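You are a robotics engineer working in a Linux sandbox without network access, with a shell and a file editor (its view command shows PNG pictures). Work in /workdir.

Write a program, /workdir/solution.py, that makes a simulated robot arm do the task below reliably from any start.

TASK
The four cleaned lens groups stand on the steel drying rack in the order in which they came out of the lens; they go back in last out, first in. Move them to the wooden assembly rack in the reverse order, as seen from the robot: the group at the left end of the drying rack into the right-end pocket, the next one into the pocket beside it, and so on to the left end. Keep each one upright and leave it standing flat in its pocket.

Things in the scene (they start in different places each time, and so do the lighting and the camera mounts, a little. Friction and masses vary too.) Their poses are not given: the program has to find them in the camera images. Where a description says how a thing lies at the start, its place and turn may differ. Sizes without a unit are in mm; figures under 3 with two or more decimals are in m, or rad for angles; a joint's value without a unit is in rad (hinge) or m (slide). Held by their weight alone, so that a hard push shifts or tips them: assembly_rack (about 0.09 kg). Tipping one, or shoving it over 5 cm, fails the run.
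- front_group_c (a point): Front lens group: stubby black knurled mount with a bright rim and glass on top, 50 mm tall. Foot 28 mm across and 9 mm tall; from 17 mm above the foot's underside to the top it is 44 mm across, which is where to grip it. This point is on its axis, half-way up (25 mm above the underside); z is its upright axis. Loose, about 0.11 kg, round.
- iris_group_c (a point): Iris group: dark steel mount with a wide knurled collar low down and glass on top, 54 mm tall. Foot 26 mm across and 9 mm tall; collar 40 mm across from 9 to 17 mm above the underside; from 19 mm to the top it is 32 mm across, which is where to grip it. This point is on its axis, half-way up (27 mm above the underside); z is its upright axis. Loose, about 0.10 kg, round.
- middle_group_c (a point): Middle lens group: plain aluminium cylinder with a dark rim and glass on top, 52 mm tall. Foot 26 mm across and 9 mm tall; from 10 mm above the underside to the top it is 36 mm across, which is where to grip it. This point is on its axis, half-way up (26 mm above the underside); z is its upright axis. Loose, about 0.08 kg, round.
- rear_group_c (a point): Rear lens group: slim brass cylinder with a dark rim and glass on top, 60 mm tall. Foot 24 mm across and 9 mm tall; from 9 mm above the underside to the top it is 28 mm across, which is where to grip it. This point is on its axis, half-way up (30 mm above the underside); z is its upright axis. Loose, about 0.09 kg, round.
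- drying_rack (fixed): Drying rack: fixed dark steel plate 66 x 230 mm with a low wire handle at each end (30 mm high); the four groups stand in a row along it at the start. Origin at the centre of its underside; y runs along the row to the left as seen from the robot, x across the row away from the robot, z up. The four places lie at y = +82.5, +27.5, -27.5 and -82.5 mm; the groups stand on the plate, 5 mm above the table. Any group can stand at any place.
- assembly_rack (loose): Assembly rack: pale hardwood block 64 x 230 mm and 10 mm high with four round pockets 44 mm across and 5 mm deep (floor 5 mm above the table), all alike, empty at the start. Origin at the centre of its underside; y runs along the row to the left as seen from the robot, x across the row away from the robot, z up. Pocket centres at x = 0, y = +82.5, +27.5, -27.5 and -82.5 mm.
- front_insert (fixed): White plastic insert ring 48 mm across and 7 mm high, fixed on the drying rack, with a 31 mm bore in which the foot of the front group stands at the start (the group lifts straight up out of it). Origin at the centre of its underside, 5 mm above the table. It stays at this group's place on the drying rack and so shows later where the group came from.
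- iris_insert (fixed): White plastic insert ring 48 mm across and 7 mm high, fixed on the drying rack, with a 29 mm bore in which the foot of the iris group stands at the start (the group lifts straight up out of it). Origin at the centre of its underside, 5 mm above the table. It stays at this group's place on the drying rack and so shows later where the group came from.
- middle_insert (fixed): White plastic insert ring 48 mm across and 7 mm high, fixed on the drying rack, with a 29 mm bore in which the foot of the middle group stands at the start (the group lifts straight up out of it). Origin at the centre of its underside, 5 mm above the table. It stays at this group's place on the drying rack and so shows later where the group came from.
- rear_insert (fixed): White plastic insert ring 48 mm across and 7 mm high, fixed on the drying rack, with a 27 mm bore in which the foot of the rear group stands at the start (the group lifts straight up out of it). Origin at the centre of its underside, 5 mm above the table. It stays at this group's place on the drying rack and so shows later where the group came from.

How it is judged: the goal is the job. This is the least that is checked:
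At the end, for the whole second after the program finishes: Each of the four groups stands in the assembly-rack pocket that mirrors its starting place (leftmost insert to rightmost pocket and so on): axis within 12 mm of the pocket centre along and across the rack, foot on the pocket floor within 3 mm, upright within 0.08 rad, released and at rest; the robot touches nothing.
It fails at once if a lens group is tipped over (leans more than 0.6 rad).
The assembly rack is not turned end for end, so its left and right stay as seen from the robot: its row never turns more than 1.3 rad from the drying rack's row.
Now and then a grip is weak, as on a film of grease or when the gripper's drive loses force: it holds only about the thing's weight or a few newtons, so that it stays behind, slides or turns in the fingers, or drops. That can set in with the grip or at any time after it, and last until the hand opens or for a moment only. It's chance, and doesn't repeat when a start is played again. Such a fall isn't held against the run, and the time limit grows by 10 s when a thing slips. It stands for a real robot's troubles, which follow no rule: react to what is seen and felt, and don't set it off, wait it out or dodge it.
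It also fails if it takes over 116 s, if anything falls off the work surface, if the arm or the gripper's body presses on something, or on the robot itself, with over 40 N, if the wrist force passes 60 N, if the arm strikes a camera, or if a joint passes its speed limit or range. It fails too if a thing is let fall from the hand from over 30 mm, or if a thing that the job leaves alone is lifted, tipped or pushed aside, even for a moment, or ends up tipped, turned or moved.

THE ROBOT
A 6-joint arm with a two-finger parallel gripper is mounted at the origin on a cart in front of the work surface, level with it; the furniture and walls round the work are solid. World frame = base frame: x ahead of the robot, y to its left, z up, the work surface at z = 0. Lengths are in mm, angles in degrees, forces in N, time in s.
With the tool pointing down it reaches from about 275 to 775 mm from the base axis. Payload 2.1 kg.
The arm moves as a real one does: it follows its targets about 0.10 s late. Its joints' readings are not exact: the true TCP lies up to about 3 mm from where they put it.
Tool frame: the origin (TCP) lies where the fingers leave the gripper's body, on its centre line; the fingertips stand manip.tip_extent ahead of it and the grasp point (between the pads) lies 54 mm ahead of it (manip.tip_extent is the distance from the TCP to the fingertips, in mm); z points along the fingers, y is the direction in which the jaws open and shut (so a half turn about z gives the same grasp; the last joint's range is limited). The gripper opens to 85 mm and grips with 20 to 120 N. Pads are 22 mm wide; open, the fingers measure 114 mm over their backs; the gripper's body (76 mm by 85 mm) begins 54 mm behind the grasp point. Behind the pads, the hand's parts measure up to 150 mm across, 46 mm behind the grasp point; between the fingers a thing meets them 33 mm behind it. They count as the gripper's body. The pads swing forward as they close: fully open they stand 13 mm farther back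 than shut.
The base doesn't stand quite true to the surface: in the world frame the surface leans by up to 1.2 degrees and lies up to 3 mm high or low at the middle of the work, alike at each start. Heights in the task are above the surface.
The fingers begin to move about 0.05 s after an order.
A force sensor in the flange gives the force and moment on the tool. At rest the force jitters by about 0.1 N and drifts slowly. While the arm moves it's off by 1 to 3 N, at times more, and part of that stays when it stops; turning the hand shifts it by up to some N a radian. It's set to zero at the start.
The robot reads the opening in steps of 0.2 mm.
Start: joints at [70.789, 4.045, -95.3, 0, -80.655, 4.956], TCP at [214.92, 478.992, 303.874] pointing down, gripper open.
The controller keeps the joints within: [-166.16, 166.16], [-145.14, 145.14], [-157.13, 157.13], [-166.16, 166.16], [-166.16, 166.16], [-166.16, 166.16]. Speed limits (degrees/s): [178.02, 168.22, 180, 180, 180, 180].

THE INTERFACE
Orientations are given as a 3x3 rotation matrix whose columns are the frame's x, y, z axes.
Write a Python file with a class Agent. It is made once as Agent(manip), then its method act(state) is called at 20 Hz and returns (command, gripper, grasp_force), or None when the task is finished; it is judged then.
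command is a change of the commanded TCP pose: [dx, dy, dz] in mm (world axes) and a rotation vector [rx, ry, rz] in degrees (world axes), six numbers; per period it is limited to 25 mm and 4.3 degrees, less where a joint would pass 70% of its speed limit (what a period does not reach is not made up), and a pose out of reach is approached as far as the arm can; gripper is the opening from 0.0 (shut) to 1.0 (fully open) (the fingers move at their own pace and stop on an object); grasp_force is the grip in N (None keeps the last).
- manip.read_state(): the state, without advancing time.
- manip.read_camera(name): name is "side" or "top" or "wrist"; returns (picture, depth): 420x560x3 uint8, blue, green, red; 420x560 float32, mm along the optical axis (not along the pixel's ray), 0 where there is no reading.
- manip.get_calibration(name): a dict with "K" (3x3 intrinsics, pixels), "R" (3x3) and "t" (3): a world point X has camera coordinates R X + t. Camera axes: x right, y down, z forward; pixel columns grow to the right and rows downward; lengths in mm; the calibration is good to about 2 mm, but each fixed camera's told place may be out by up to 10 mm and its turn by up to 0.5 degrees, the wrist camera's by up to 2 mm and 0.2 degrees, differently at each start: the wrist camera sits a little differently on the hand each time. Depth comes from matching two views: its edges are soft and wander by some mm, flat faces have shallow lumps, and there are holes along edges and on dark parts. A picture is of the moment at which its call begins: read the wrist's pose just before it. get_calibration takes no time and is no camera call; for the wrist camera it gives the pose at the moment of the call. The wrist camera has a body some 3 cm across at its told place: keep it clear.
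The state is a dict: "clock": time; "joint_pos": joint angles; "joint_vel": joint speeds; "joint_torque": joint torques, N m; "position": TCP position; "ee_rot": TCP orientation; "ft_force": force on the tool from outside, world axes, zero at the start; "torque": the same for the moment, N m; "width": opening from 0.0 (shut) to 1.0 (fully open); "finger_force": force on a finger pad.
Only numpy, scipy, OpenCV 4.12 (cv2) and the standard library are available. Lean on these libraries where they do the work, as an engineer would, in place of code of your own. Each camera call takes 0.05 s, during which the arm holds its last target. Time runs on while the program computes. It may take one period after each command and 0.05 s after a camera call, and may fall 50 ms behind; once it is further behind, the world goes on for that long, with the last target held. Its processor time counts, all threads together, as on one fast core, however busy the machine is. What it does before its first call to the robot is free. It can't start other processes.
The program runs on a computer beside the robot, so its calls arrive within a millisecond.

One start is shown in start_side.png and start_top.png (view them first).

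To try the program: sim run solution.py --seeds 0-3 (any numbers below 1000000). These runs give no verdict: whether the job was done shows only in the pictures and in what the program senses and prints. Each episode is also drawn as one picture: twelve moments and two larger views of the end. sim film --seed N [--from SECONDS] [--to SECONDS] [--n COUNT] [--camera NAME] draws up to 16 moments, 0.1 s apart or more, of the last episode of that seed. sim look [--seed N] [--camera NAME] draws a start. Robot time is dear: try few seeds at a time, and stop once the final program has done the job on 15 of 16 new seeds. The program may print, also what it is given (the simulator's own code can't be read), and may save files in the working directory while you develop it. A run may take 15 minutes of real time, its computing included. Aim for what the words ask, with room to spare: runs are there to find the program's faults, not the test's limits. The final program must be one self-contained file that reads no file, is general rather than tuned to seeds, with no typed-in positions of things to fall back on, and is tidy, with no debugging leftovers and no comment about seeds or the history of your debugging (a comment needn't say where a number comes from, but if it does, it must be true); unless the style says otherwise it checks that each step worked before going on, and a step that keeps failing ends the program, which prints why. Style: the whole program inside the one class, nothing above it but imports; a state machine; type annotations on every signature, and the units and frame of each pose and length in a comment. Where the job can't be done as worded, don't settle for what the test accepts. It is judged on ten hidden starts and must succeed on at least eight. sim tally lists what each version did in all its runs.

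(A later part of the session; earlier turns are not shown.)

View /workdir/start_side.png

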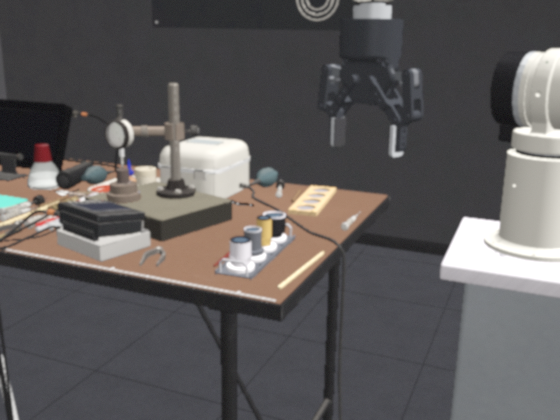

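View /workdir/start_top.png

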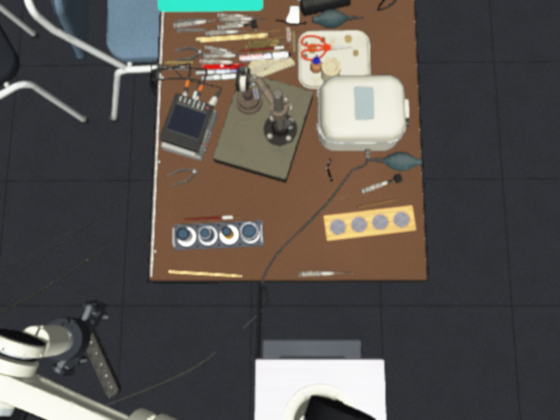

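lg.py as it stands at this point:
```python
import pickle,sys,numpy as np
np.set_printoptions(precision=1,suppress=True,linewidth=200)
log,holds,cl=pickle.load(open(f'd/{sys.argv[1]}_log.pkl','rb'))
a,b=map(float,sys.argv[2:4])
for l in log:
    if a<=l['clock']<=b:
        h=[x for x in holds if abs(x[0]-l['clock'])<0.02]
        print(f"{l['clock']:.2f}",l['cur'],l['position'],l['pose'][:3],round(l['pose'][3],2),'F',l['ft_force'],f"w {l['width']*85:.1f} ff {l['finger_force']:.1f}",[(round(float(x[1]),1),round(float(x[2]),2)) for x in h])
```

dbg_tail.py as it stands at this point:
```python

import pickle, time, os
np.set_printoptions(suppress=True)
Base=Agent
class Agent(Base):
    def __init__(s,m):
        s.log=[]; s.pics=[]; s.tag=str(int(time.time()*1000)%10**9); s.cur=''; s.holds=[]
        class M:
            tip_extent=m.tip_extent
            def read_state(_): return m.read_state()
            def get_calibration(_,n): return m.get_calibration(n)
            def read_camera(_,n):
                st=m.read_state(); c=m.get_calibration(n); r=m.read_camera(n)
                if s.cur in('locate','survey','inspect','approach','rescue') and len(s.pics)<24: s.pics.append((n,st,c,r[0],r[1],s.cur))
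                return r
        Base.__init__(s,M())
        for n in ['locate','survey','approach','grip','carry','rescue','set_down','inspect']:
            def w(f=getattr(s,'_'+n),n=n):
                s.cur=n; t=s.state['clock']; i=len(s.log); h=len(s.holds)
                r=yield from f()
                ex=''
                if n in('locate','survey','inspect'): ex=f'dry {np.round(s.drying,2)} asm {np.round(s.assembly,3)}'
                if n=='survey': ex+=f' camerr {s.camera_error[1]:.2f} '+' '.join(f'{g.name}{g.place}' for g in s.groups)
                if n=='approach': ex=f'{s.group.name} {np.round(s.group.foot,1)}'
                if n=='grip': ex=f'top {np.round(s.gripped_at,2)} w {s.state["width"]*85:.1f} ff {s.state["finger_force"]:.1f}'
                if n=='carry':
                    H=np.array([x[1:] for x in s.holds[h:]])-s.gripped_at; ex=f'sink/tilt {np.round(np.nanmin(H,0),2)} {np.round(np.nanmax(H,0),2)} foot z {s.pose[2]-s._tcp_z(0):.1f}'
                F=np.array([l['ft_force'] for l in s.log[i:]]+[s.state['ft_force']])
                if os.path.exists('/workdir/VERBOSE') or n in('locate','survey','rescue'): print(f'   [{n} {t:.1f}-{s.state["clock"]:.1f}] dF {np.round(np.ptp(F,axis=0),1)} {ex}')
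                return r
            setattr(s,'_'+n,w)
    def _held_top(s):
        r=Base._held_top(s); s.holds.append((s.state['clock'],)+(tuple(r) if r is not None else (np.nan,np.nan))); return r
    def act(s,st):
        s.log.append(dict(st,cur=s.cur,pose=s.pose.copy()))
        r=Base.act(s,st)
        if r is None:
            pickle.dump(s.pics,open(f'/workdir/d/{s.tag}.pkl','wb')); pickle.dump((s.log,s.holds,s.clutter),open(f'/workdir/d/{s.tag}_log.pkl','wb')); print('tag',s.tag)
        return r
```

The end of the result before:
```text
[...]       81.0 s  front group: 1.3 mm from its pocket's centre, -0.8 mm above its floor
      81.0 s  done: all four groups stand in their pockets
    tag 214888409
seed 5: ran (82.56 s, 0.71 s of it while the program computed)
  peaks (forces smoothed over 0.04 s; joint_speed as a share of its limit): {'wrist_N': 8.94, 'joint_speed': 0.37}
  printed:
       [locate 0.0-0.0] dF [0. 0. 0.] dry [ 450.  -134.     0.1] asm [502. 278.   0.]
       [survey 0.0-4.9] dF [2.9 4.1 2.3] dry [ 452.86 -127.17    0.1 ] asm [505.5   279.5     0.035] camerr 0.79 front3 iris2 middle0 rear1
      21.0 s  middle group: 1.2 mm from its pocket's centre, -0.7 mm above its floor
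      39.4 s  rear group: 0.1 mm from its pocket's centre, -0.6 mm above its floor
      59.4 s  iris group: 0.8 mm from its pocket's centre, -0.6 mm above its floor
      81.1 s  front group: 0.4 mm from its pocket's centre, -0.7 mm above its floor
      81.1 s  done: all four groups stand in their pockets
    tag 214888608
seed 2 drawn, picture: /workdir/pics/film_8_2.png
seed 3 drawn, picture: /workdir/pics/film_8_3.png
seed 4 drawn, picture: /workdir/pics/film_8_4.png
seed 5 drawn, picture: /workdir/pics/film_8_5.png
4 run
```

```bash
cd /workdir; cat > inj_tail.py <<'E'

Dbg=Agent
class Agent(Dbg):
    MAX_TRIES=8
    def __init__(s,m):
        Dbg.__init__(s,m); s.rng=np.random.default_rng(); s.plan={}; s.on=None; s.real=m
    def _grip_is_firm(s):
        if s.on and s.on['spoof']: return True
        return Dbg._grip_is_firm(s)
    def act(s,st):
        r=Dbg.act(s,st)
        if r is None: return r
        g=s.group
        if s.opening>0: s.on=None
        if s.cur=='carry' and s.on is None:
            if g.name not in s.plan:
                s.plan[g.name]=[('out',s.rng.choice([s.rng.uniform(0.5,6),s.rng.uniform(6,42)])),('cable',s.rng.uniform(0,30)),('in',s.rng.uniform(10,55))]
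            P=s.plan[g.name]
            if P:
                k,u=P[0]; p=s._hand_position()[:2]
                if k=='out': go=np.linalg.norm(p-g.foot[:2])>u and s.pose[2]>s._tcp_z(15)
                if k=='cable':
                    d=s.assembly[:2]-s.drying[:2]; d/=np.linalg.norm(d)
                    go=(np.linalg.norm(p-g.foot[:2])>20 and abs(s.pose[3])<0.6 and np.nanmax(s._under_foot((p+u*d)[None]))>3) or np.linalg.norm(p-s._pocket(g))<60
                if k=='in': go=np.linalg.norm(p-s._pocket(g))<u
                if go:
                    P.pop(0); s.on=dict(spoof=s.rng.random()<0.6,until=st['clock']+(s.rng.uniform(.06,.2) if s.rng.random()<.25 else 99))
                    print(f"{st['clock']:6.1f} INJECT {g.name} {k} {u:.1f} spoof={s.on['spoof']} dur={s.on['until']-st['clock']:.2f}")
        if s.on and st['clock']<s.on['until']:
            return r[0],(g.diameter+0.3)/85,r[2]
        return r
    def _refuge(s):
        r=Dbg._refuge(s); print(f'        refuge {np.linalg.norm(r[0]-s.pose[:2]):.1f} away, floor {r[1]:.1f}, foot_z {s.pose[2]-s._tcp_z(0)-s.sunk:.1f} tilt {s.holds[-1][2]:.2f}'); return r
    def _find_group(s,v,g,near):
        r=Dbg._find_group(s,v,g,near)
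        if s.cur=='approach' and g.tries>1: print('        refound',None if r is None else np.round(r-g.foot,1))
        return r
E
sed -i "s/n in('locate','survey','rescue')/n in('survey',)/" dbg_tail.py
cat solution.py dbg_tail.py inj_tail.py > inj.py; sim run inj.py --seeds 6-8
```

```text
seed 6: ran (109.91 s, 0.61 s of it while the program computed)
  peaks (forces smoothed over 0.04 s; joint_speed as a share of its limit): {'wrist_N': 9.77, 'joint_speed': 0.37}
  printed:
       [survey 0.0-5.6] dF [4.3 3.7 2.5] dry [516.37 192.09   0.13] asm [ 474.5   -127.5      0.122] camerr 0.98 front0 iris1 middle3 rear2
      10.7 INJECT front out 38.5 spoof=True dur=99.00
      11.2 s  carrying the front group broken off: it sank 16.8 mm, finger force 0 N
            refuge 0.0 away, floor -0.0, foot_z 0.5 tilt 0.01
            refound [0.1 0.5 0.4]
      19.9 INJECT front cable 14.2 spoof=False dur=0.07
      20.2 s  carrying the front group broken off: it sank 12.4 mm, finger force 31 N
            refuge 12.0 away, floor 0.0, foot_z -0.3 tilt 0.00
            refound [ 0.2 -0.1  0.2]
      33.1 INJECT front in 31.1 spoof=True dur=99.00
      33.5 s  carrying the front group broken off: it sank 6.5 mm, finger force 0 N
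            refuge 8.6 away, floor 5.0, foot_z 9.5 tilt 0.01
      37.2 s  front group: 1.5 mm from its pocket's centre, -0.5 mm above its floor
      42.8 INJECT iris out 4.4 spoof=True dur=0.17
      43.3 s  carrying the iris group broken off: it sank 6.4 mm, finger force 33 N
            refuge 18.0 away, floor -0.1, foot_z 11.6 tilt -0.00
            refound [ 0.7 -0.2  0.5]
      52.9 INJECT iris cable 22.0 spoof=True dur=99.00
      53.4 s  carrying the iris group broken off: it sank 11.9 mm, finger force 0 N
            refuge 12.0 away, floor 0.0, foot_z 0.2 tilt -0.00
            refound [ 0.5 -0.1  0.3]
      65.6 INJECT iris in 35.0 spoof=True dur=99.00
      66.1 s  carrying the iris group broken off: it sank 19.5 mm, finger force 0 N
            refuge 5.7 away, floor 5.0, foot_z 5.2 tilt -0.01
      69.5 s  iris group: 0.4 mm from its pocket's centre, -0.3 mm above its floor
      74.8 INJECT rear out 3.1 spoof=False dur=99.00
      75.2 s  carrying the rear group broken off: it sank 6.5 mm, finger force 0 N
            refuge 32.0 away, floor 0.0, foot_z 11.5 tilt -0.00
            refound [ 0.2 -0.2  0.4]
      84.1 INJECT rear cable 23.8 spoof=False dur=99.00
      84.5 s  carrying the rear group broken off: it sank 11.7 mm, finger force 0 N
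            refuge 0.0 away, floor 0.2, foot_z 0.2 tilt -0.01
            refound [ 0.6 -0.4  0.1]
      94.9 INJECT rear in 24.6 spoof=False dur=0.13
      95.3 s  carrying the rear group broken off: it sank 10.8 mm, finger force 30 N
            refuge 5.2 away, floor 5.0, foot_z 5.2 tilt 0.00
      98.5 s  rear group: 1.0 mm from its pocket's centre, -0.3 mm above its floor
     103.9 INJECT middle out 12.2 spoof=False dur=99.00
     104.3 s  carrying the middle group broken off: it sank 10.5 mm, finger force 0 N
            refuge 0.0 away, floor 7.5, foot_z 7.5 tilt -0.00
            refound None
            refound None
            refound None
            refound None
            refound None
            refound None
            refound None
            refound None
     108.6 s  stopped in APPROACH: the middle group does not stand upright where it was left
    tag 215202373
seed 7: ran (27.83 s, 0.33 s of it while the program computed)
  peaks (forces smoothed over 0.04 s; joint_speed as a share of its limit): {'wrist_N': 7.71, 'joint_speed': 0.37}
  printed:
       [survey 0.0-5.0] dF [2.8 3.5 2.3] dry [ 442.18 -111.93    0.09] asm [525.5   297.5     0.271] camerr -0.32 front2 iris0 middle3 rear1
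       9.1 s  carrying the iris group broken off: it sank -0.0 mm, finger force 13 N
            refuge 0.0 away, floor 4.0, foot_z 15.9 tilt 0.01
            refound [ 0.  -0.1 -0. ]
      15.6 INJECT iris out 2.7 spoof=False dur=0.13
      16.0 s  carrying the iris group broken off: it sank 7.0 mm, finger force 30 N
            refuge 0.0 away, floor 11.0, foot_z 11.0 tilt -0.00
            refound [-0.1  0.   0.1]
      22.2 INJECT iris cable 8.1 spoof=True dur=99.00
      22.7 s  carrying the iris group broken off: it sank 35.6 mm, finger force 0 N
            refuge 0.0 away, floor 0.0, foot_z -17.7 tilt -0.10
            refound None
            refound None
            refound None
            refound None
            refound None
            refound None
            refound None
            refound None
      26.5 s  stopped in APPROACH: the iris group does not stand upright where it was left
    tag 215202431
seed 8: stopped at 116.01 s: out of time (116.01 s, 0.57 s of it while the program computed)
  peaks (forces smoothed over 0.04 s; joint_speed as a share of its limit): {'wrist_N': 12.4, 'joint_speed': 0.37}
  printed:
       [survey 0.0-6.0] dF [5.9 5.  2.5] dry [528.61 309.54   0.26] asm [ 496.5   -134.5      0.131] camerr -0.43 front0 iris1 middle2 rear3
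      10.5 INJECT front out 2.7 spoof=True dur=99.00
      11.0 s  carrying the front group broken off: it sank 6.9 mm, finger force 0 N
            refuge 30.0 away, floor -0.0, foot_z 11.1 tilt 0.00
            refound [ 0.3  0.5 -0.3]
      20.3 INJECT front cable 27.7 spoof=False dur=99.00
      20.7 s  carrying the front group broken off: it sank 16.0 mm, finger force 0 N
            refuge 6.0 away, floor 0.1, foot_z -0.7 tilt 0.00
            refound [ 0.6  0.1 -0.5]
      35.0 INJECT front in 33.9 spoof=True dur=99.00
      35.5 s  carrying the front group broken off: it sank 7.0 mm, finger force 0 N
            refuge 7.9 away, floor 5.0, foot_z 9.0 tilt 0.01
      39.0 s  front group: 0.7 mm from its pocket's centre, -0.8 mm above its floor
      45.4 INJECT iris out 33.5 spoof=False dur=99.00
      45.8 s  carrying the iris group broken off: it sank 18.9 mm, finger force 0 N
            refuge 0.0 away, floor 0.1, foot_z -1.0 tilt 0.01
            refound [ 0.2  0.7 -0.4]
      52.9 INJECT iris cable 16.7 spoof=False dur=0.19
      53.3 s  carrying the iris group broken off: it sank 16.0 mm, finger force 31 N
            refuge 10.0 away, floor 0.1, foot_z -0.9 tilt 0.01
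            refound [ 0.8  0.1 -0.4]
      66.8 INJECT iris in 27.3 spoof=True dur=99.00
      67.3 s  carrying the iris group broken off: it sank 11.3 mm, finger force 0 N
            refuge 5.2 away, floor 5.0, foot_z 4.7 tilt 0.00
      70.7 s  iris group: 0.4 mm from its pocket's centre, -0.8 mm above its floor
      76.7 INJECT middle out 26.5 spoof=True dur=99.00
      77.2 s  carrying the middle group broken off: it sank 18.6 mm, finger force 0 N
            refuge 0.0 away, floor 0.0, foot_z -0.7 tilt -0.01
            refound [-0.   2.1 -0.4]
      84.6 INJECT middle cable 7.7 spoof=False dur=0.12
      85.0 s  carrying the middle group broken off: it sank 16.1 mm, finger force 30 N
            refuge 0.0 away, floor 0.0, foot_z -0.7 tilt 0.00
            refound [ 0.6 -0.1 -0.5]
      96.4 INJECT middle in 21.2 spoof=False dur=99.00
      96.8 s  carrying the middle group broken off: it sank 11.2 mm, finger force 0 N
            refuge 5.9 away, floor 5.0, foot_z 4.8 tilt -0.01
     100.1 s  middle group: 0.3 mm from its pocket's centre, -0.7 mm above its floor
     105.8 INJECT rear out 6.7 spoof=True dur=99.00
     106.3 s  carrying the rear group broken off: it sank 7.2 mm, finger force 0 N
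            refuge 18.0 away, floor -0.1, foot_z 10.8 tilt -0.01
            refound [ 0.1  0.2 -0.4]
     114.7 INJECT rear cable 27.4 spoof=True dur=99.00
     115.2 s  carrying the rear group broken off: it sank 16.4 mm, finger force 0 N
            refuge 0.0 away, floor 0.0, foot_z -0.6 tilt 0.02
seed 6 drawn, picture: /workdir/pics/film_11_6.png
seed 7 drawn, picture: /workdir/pics/film_11_7.png
seed 8 drawn, picture: /workdir/pics/film_11_8.png
3 run
```

```bash
cd /workdir; sim film --seed 6 --from 103.8 --to 106 --n 12 --camera wrist; sim film --seed 7 --from 21.9 --to 24.1 --n 12 --camera wrist; python3 lg.py 215202431 21.5 23.4;  python3 lg.py 215202373 103.6 105; python3 lg.py 215202431 8.3 9.3
python3 - <<'E'
import pickle,cv2,numpy as np
ims=[]
for t in ('215202373','215202431'):
    log,h,cl=pickle.load(open(f'd/{t}_log.pkl','rb'))
    c=cl[150:320,250:620]; im=cv2.applyColorMap(np.clip(np.nan_to_num(c+2)*12,0,255).astype(np.uint8),cv2.COLORMAP_TURBO); im[np.isnan(c)]=0
    im=cv2.resize(im,None,fx=3,fy=3,interpolation=0)
    for l in log:
        if l['cur']=='carry': cv2.circle(im,(int(((l['pose'][1]+800)/2-250)*3),int((l['pose'][0]/2-150)*3)),1,(255,255,255))
    ims.append(im[::-1,::-1])
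cv2.imwrite('m.png',np.vstack(ims))
E
```

View /workdir/m.png

```text
picture: /workdir/pics/part_1_6.png
picture: /workdir/pics/part_2_7.png
21.53 carry [377.8 -34.  112.2] [379.1 -34.2 111.1] 1.28 F [ 0.1  0.3 -1.1] w 31.0 ff 29.7 [(40.4, 0.01)]
21.63 carry [377.8 -34.  112.2] [379.1 -34.2 111.1] 1.21 F [-0.2  0.6 -1.5] w 31.0 ff 29.7 []
21.68 carry [377.8 -34.  112.2] [379.1 -34.2 111. ] 1.14 F [ 0.4  0.  -0.1] w 31.0 ff 29.7 [(40.4, 0.01)]
21.78 carry [377.8 -34.1 112.2] [379.1 -34.2 111. ] 1.07 F [ 0.8 -0.6 -1.1] w 31.0 ff 29.7 []
21.83 carry [377.8 -34.1 112.2] [379.1 -34.2 111. ] 1.0 F [ 0.2 -0.3 -0.6] w 31.0 ff 29.7 [(40.5, 0.0)]
21.93 carry [377.8 -34.  112.2] [379.1 -34.2 111. ] 0.93 F [ 0.7  0.2 -1.1] w 31.0 ff 29.7 []
21.98 carry [377.8 -34.  112.2] [379.1 -34.2 111. ] 0.86 F [ 0.7 -0.1 -1.1] w 31.0 ff 29.7 [(40.4, 0.0)]
22.08 carry [377.7 -34.1 112.1] [379.1 -34.2 111. ] 0.79 F [ 0.4 -1.  -0.8] w 31.0 ff 29.7 []
22.13 carry [377.7 -34.  112.1] [379.1 -34.2 111. ] 0.72 F [ 0.6 -1.6 -1.5] w 31.0 ff 29.7 [(40.4, 0.01)]
22.23 carry [377.7 -34.  112.1] [379.1 -34.2 111. ] 0.65 F [ 0.2 -0.7 -0.1] w 31.0 ff 29.7 []
22.28 carry [377.7 -34.  112.1] [379.1 -34.2 111. ] 0.58 F [ 0.8 -2.4 -0.2] w 31.0 ff 29.7 [(40.4, -0.01)]
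22.38 carry [377.7 -34.1 112.1] [379.1 -34.2 111. ] 0.51 F [ 0.4 -1.4  0. ] w 32.4 ff 0.0 []
22.43 carry [377.7 -34.1 112.1] [379.1 -34.2 111. ] 0.44 F [ 1.3 -2.   0.7] w 32.4 ff 0.1 [(50.9, 0.25)]
22.53 rescue [377.7 -34.  112.1] [379.1 -34.2 111. ] 0.44 F [-0.1 -2.  -0.2] w 32.4 ff 0.0 []
22.58 rescue [377.7 -34.  112.1] [379.1 -34.2 111. ] 0.44 F [ 0.4 -1.5  0.1] w 32.4 ff 0.0 []
22.63 rescue [377.7 -34.  112.1] [379.1 -34.2 111. ] 0.44 F [ 1.2 -1.6  0.2] w 32.4 ff 0.0 []
22.68 rescue [377.7 -34.  112.1] [379.1 -34.2 111. ] 0.44 F [ 0.8 -1.5 -0. ] w 32.4 ff 0.0 []
22.73 rescue [377.7 -34.  112.1] [379.1 -34.2 111. ] 0.44 F [ 1.  -1.6  0.2] w 32.4 ff 0.0 [(75.9, -0.1)]
22.83 set_down [377.7 -34.  112. ] [379.1 -34.2 111. ] 0.44 F [ 1.2 -1.5 -0.1] w 32.4 ff 0.0 []
22.88 set_down [377.6 -34.  111.9] [379.1 -34.2 111. ] 0.44 F [ 1.1 -1.5  0.1] w 38.3 ff 0.0 []
22.93 set_down [377.6 -34.  111.8] [379.1 -34.2 111. ] 0.44 F [ 0.9 -2.   0.4] w 45.5 ff 0.0 []
22.98 set_down [377.6 -34.1 111.7] [379.1 -34.2 111. ] 0.44 F [ 0.5 -2.2  0.3] w 48.0 ff 0.0 []
23.03 set_down [377.6 -34.1 111.7] [379.1 -34.2 111. ] 0.44 F [ 0.9 -1.9  0.4] w 48.0 ff 0.0 []
23.08 set_down [377.6 -34.1 111.6] [379.1 -34.2 111. ] 0.44 F [ 0.6 -1.9  0.2] w 48.0 ff 0.0 []
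23.13 set_down [377.5 -34.1 111.6] [379.1 -34.2 111. ] 0.44 F [ 0.6 -1.8  0.4] w 48.0 ff 0.0 []
23.18 set_down [377.6 -34.  111.6] [379.1 -34.2 111. ] 0.44 F [ 0.6 -2.   0.6] w 48.0 ff 0.0 []
23.23 set_down [377.5 -34.1 111.5] [379.1 -34.2 111.8] 0.44 F [ 0.8 -1.7  0.1] w 48.0 ff 0.0 []
23.28 set_down [377.5 -34.1 111.6] [379.1 -34.2 113.5] 0.44 F [ 0.9 -2.1 -0.3] w 48.0 ff 0.0 []
23.33 set_down [377.2 -34.1 112.2] [379.1 -34.2 116.1] 0.44 F [ 0.8 -2.5 -1. ] w 48.0 ff 0.0 []
23.38 set_down [376.9 -34.1 113.9] [379.1 -34.2 119.5] 0.44 F [-0.8 -1.7 -1.1] w 48.0 ff 0.0 []
103.61 carry [523.2 109.3 111.8] [518.5 109.1 111.1] 1.7 F [-1.9  1.3 -0.7] w 35.0 ff 30.0 [(42.0, 0.0)]
103.71 carry [518.  108.8 111.6] [513.9 108.5 111.1] 1.7 F [-2.8  0.5 -0.9] w 35.0 ff 30.0 []
103.76 carry [515.7 108.6 111.7] [508.4 107.7 111.1] 1.7 F [-1.1  0.8  0. ] w 35.0 ff 30.0 [(42.0, 0.0)]
103.86 carry [508.  107.7 111.6] [502.  106.9 111.1] 1.7 F [-2.8  0.7 -0.4] w 35.0 ff 30.0 []
103.91 carry [504.7 107.3 111.7] [495.5 106.  111.1] 1.7 F [-1.1  0.6  0.1] w 35.0 ff 30.0 [(41.9, 0.02)]
104.01 carry [495.4 106.1 111.6] [489.4 105.2 111.1] 1.7 F [-3.8  0.8  0. ] w 36.3 ff 0.5 []
104.06 rescue [492.2 105.7 112. ] [489.4 105.2 111.1] 1.7 F [-3.4  0.8  0.2] w 36.3 ff 0.3 []
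104.11 rescue [489.5 105.4 112.1] [489.4 105.2 111.1] 1.7 F [-3.2  0.7  0. ] w 36.3 ff 0.1 []
104.16 rescue [488.6 105.4 112.4] [489.4 105.2 111.1] 1.7 F [-2.9  1.1  0.3] w 36.3 ff 0.0 []
104.21 rescue [488.6 105.4 112.4] [489.4 105.2 111.1] 1.7 F [-2.2  0.9  0.2] w 36.3 ff 0.1 []
104.26 rescue [488.5 105.3 112. ] [489.4 105.2 111.1] 1.7 F [-2.2  0.6 -0. ] w 36.3 ff 0.1 [(52.6, -0.0)]
104.36 set_down [488.3 105.3 111.3] [489.4 105.2 110.8] 1.7 F [-2.5  0.8  0.6] w 36.3 ff 0.1 []
104.41 set_down [488.3 105.3 111. ] [489.4 105.2 110.5] 1.7 F [-2.7  0.7  0.6] w 36.3 ff 0.1 []
104.46 set_down [488.3 105.3 110.8] [489.4 105.2 110.2] 1.7 F [-2.4  0.7  0.7] w 36.3 ff 0.1 []
104.51 set_down [488.4 105.3 110.5] [489.4 105.2 109.9] 1.7 F [-2.5  0.9 -0.1] w 36.3 ff 0.1 []
104.56 set_down [488.4 105.3 110.3] [489.4 105.2 109.6] 1.7 F [-2.7  1.1  0.4] w 36.3 ff 0.1 []
104.61 set_down [488.5 105.3 110.1] [489.4 105.2 109.3] 1.7 F [-2.9  1.1  0.7] w 36.3 ff 0.1 []
104.66 set_down [488.5 105.4 109.8] [489.4 105.2 109. ] 1.7 F [-3.1  1.   0.5] w 36.3 ff 0.1 []
104.71 set_down [488.6 105.4 109.6] [489.4 105.2 108.7] 1.7 F [-2.7  1.   0.4] w 36.3 ff 0.1 []
104.76 set_down [488.7 105.4 109.4] [489.4 105.2 108.4] 1.7 F [-3.2  1.   0.6] w 36.3 ff 0.1 []
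104.81 set_down [488.8 105.4 109.1] [489.4 105.2 108.1] 1.7 F [-3.1  0.9  0.5] w 36.3 ff 0.1 []
104.86 set_down [488.8 105.4 108.8] [489.4 105.2 107.8] 1.7 F [-3.5  1.4  0.7] w 36.3 ff 0.1 []
104.91 set_down [488.7 105.4 108.5] [489.4 105.2 107.8] 1.7 F [-3.2  0.6  0.3] w 36.3 ff 0.1 []
104.96 set_down [488.6 105.4 108.2] [489.4 105.2 107.8] 1.7 F [-3.5  0.9  0.1] w 42.2 ff 0.2 []
8.38 carry [433.7 -29.1  98.5] [434.8 -29.2  97.5] 1.66 F [-1.   1.5  4.4] w 31.0 ff 29.6 []
8.43 carry [433.7 -29.1  98.5] [434.8 -29.2  98.4] 1.66 F [-1.3  1.2  0.1] w 31.0 ff 29.7 [(40.4, 0.01)]
8.53 carry [433.5 -29.1  99.2] [434.8 -29.2  99.7] 1.66 F [-0.8  0.6  0. ] w 31.0 ff 29.7 []
8.58 carry [433.3 -29.1  99.8] [434.8 -29.2 101.4] 1.66 F [-0.7  0.9  0. ] w 31.0 ff 29.7 [(40.3, 0.01)]
8.68 carry [432.9 -29.1 101.8] [434.8 -29.2 103.4] 1.66 F [-1.5  1.1 -1.6] w 31.0 ff 29.7 []
8.73 carry [432.9 -29.1 103. ] [434.8 -29.2 105.4] 1.66 F [-1.1  0.8 -1.4] w 31.0 ff 29.8 [(40.3, -0.0)]
8.83 carry [433.3 -29.1 106.2] [434.8 -29.2 107.4] 1.66 F [-1.1  1.7 -1.6] w 31.4 ff 16.5 []
8.88 carry [433.4 -29.1 107.5] [434.8 -29.2 109. ] 1.66 F [-0.9  0.7 -1.6] w 31.5 ff 13.0 []
8.93 rescue [433.4 -29.1 108.9] [434.8 -29.2 109. ] 1.66 F [-1.2  1.3 -1.2] w 31.5 ff 12.8 []
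8.98 rescue [433.6 -29.1 110. ] [434.8 -29.2 109. ] 1.66 F [-0.8  1.9 -1. ] w 31.5 ff 12.7 []
9.03 rescue [433.7 -29.1 110.5] [434.8 -29.2 109. ] 1.66 F [-1.3  1.9 -0.6] w 31.5 ff 12.7 []
9.08 rescue [433.6 -29.1 110.6] [434.8 -29.2 109. ] 1.66 F [-1.3  2.2 -1.2] w 31.5 ff 12.7 []
9.13 rescue [433.6 -29.1 110.5] [434.8 -29.2 109. ] 1.66 F [-1.4  1.9 -1.1] w 31.5 ff 12.7 [(40.3, 0.01)]
9.23 set_down [433.6 -29.1 110.6] [434.8 -29.2 107.5] 1.66 F [-1.4  2.  -1.2] w 31.5 ff 12.7 []
9.28 set_down [433.6 -29.1 110.2] [434.8 -29.2 106. ] 1.66 F [-1.4  1.5 -1.1] w 31.5 ff 12.7 []
```

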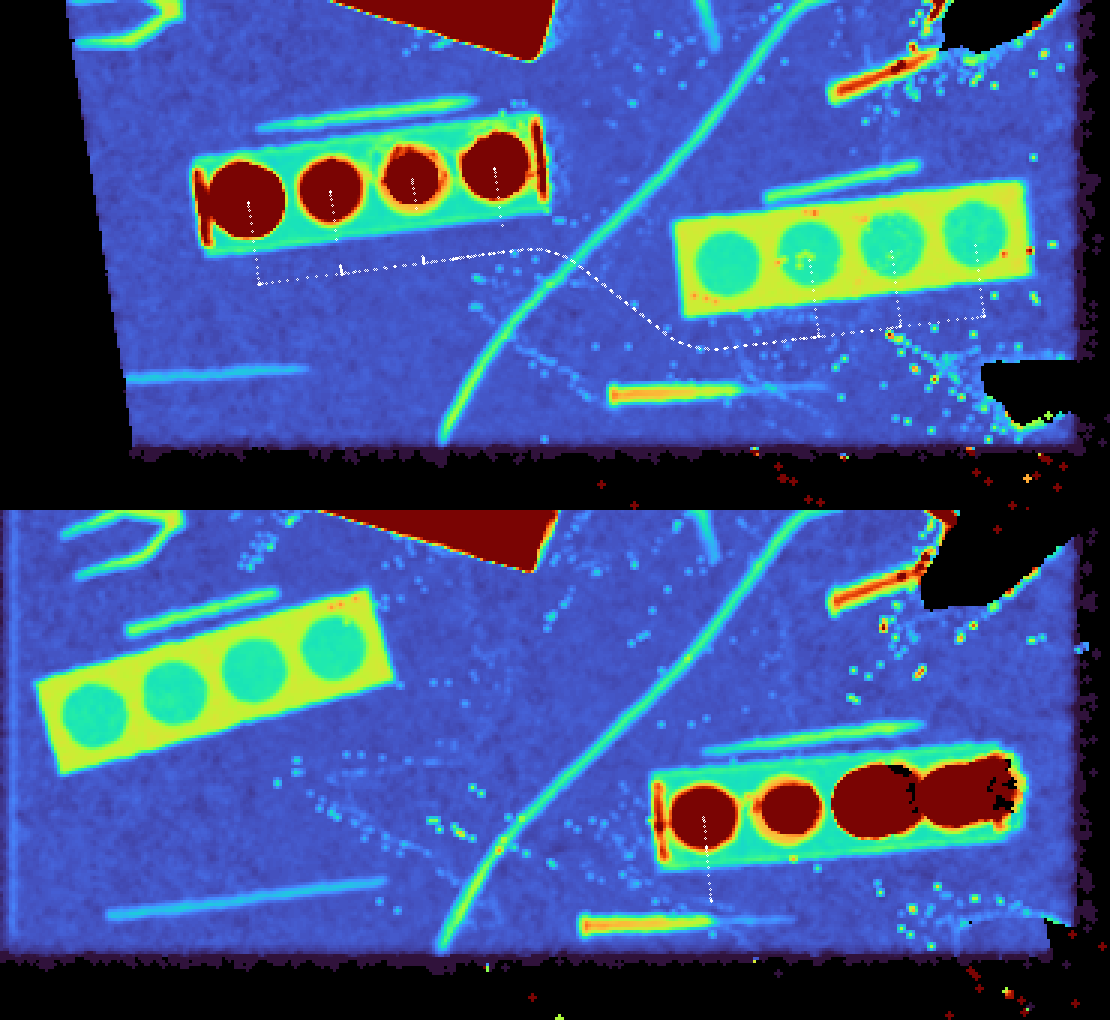

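View /workdir/pics/part_1_6.png

View /workdir/pics/part_2_7.png

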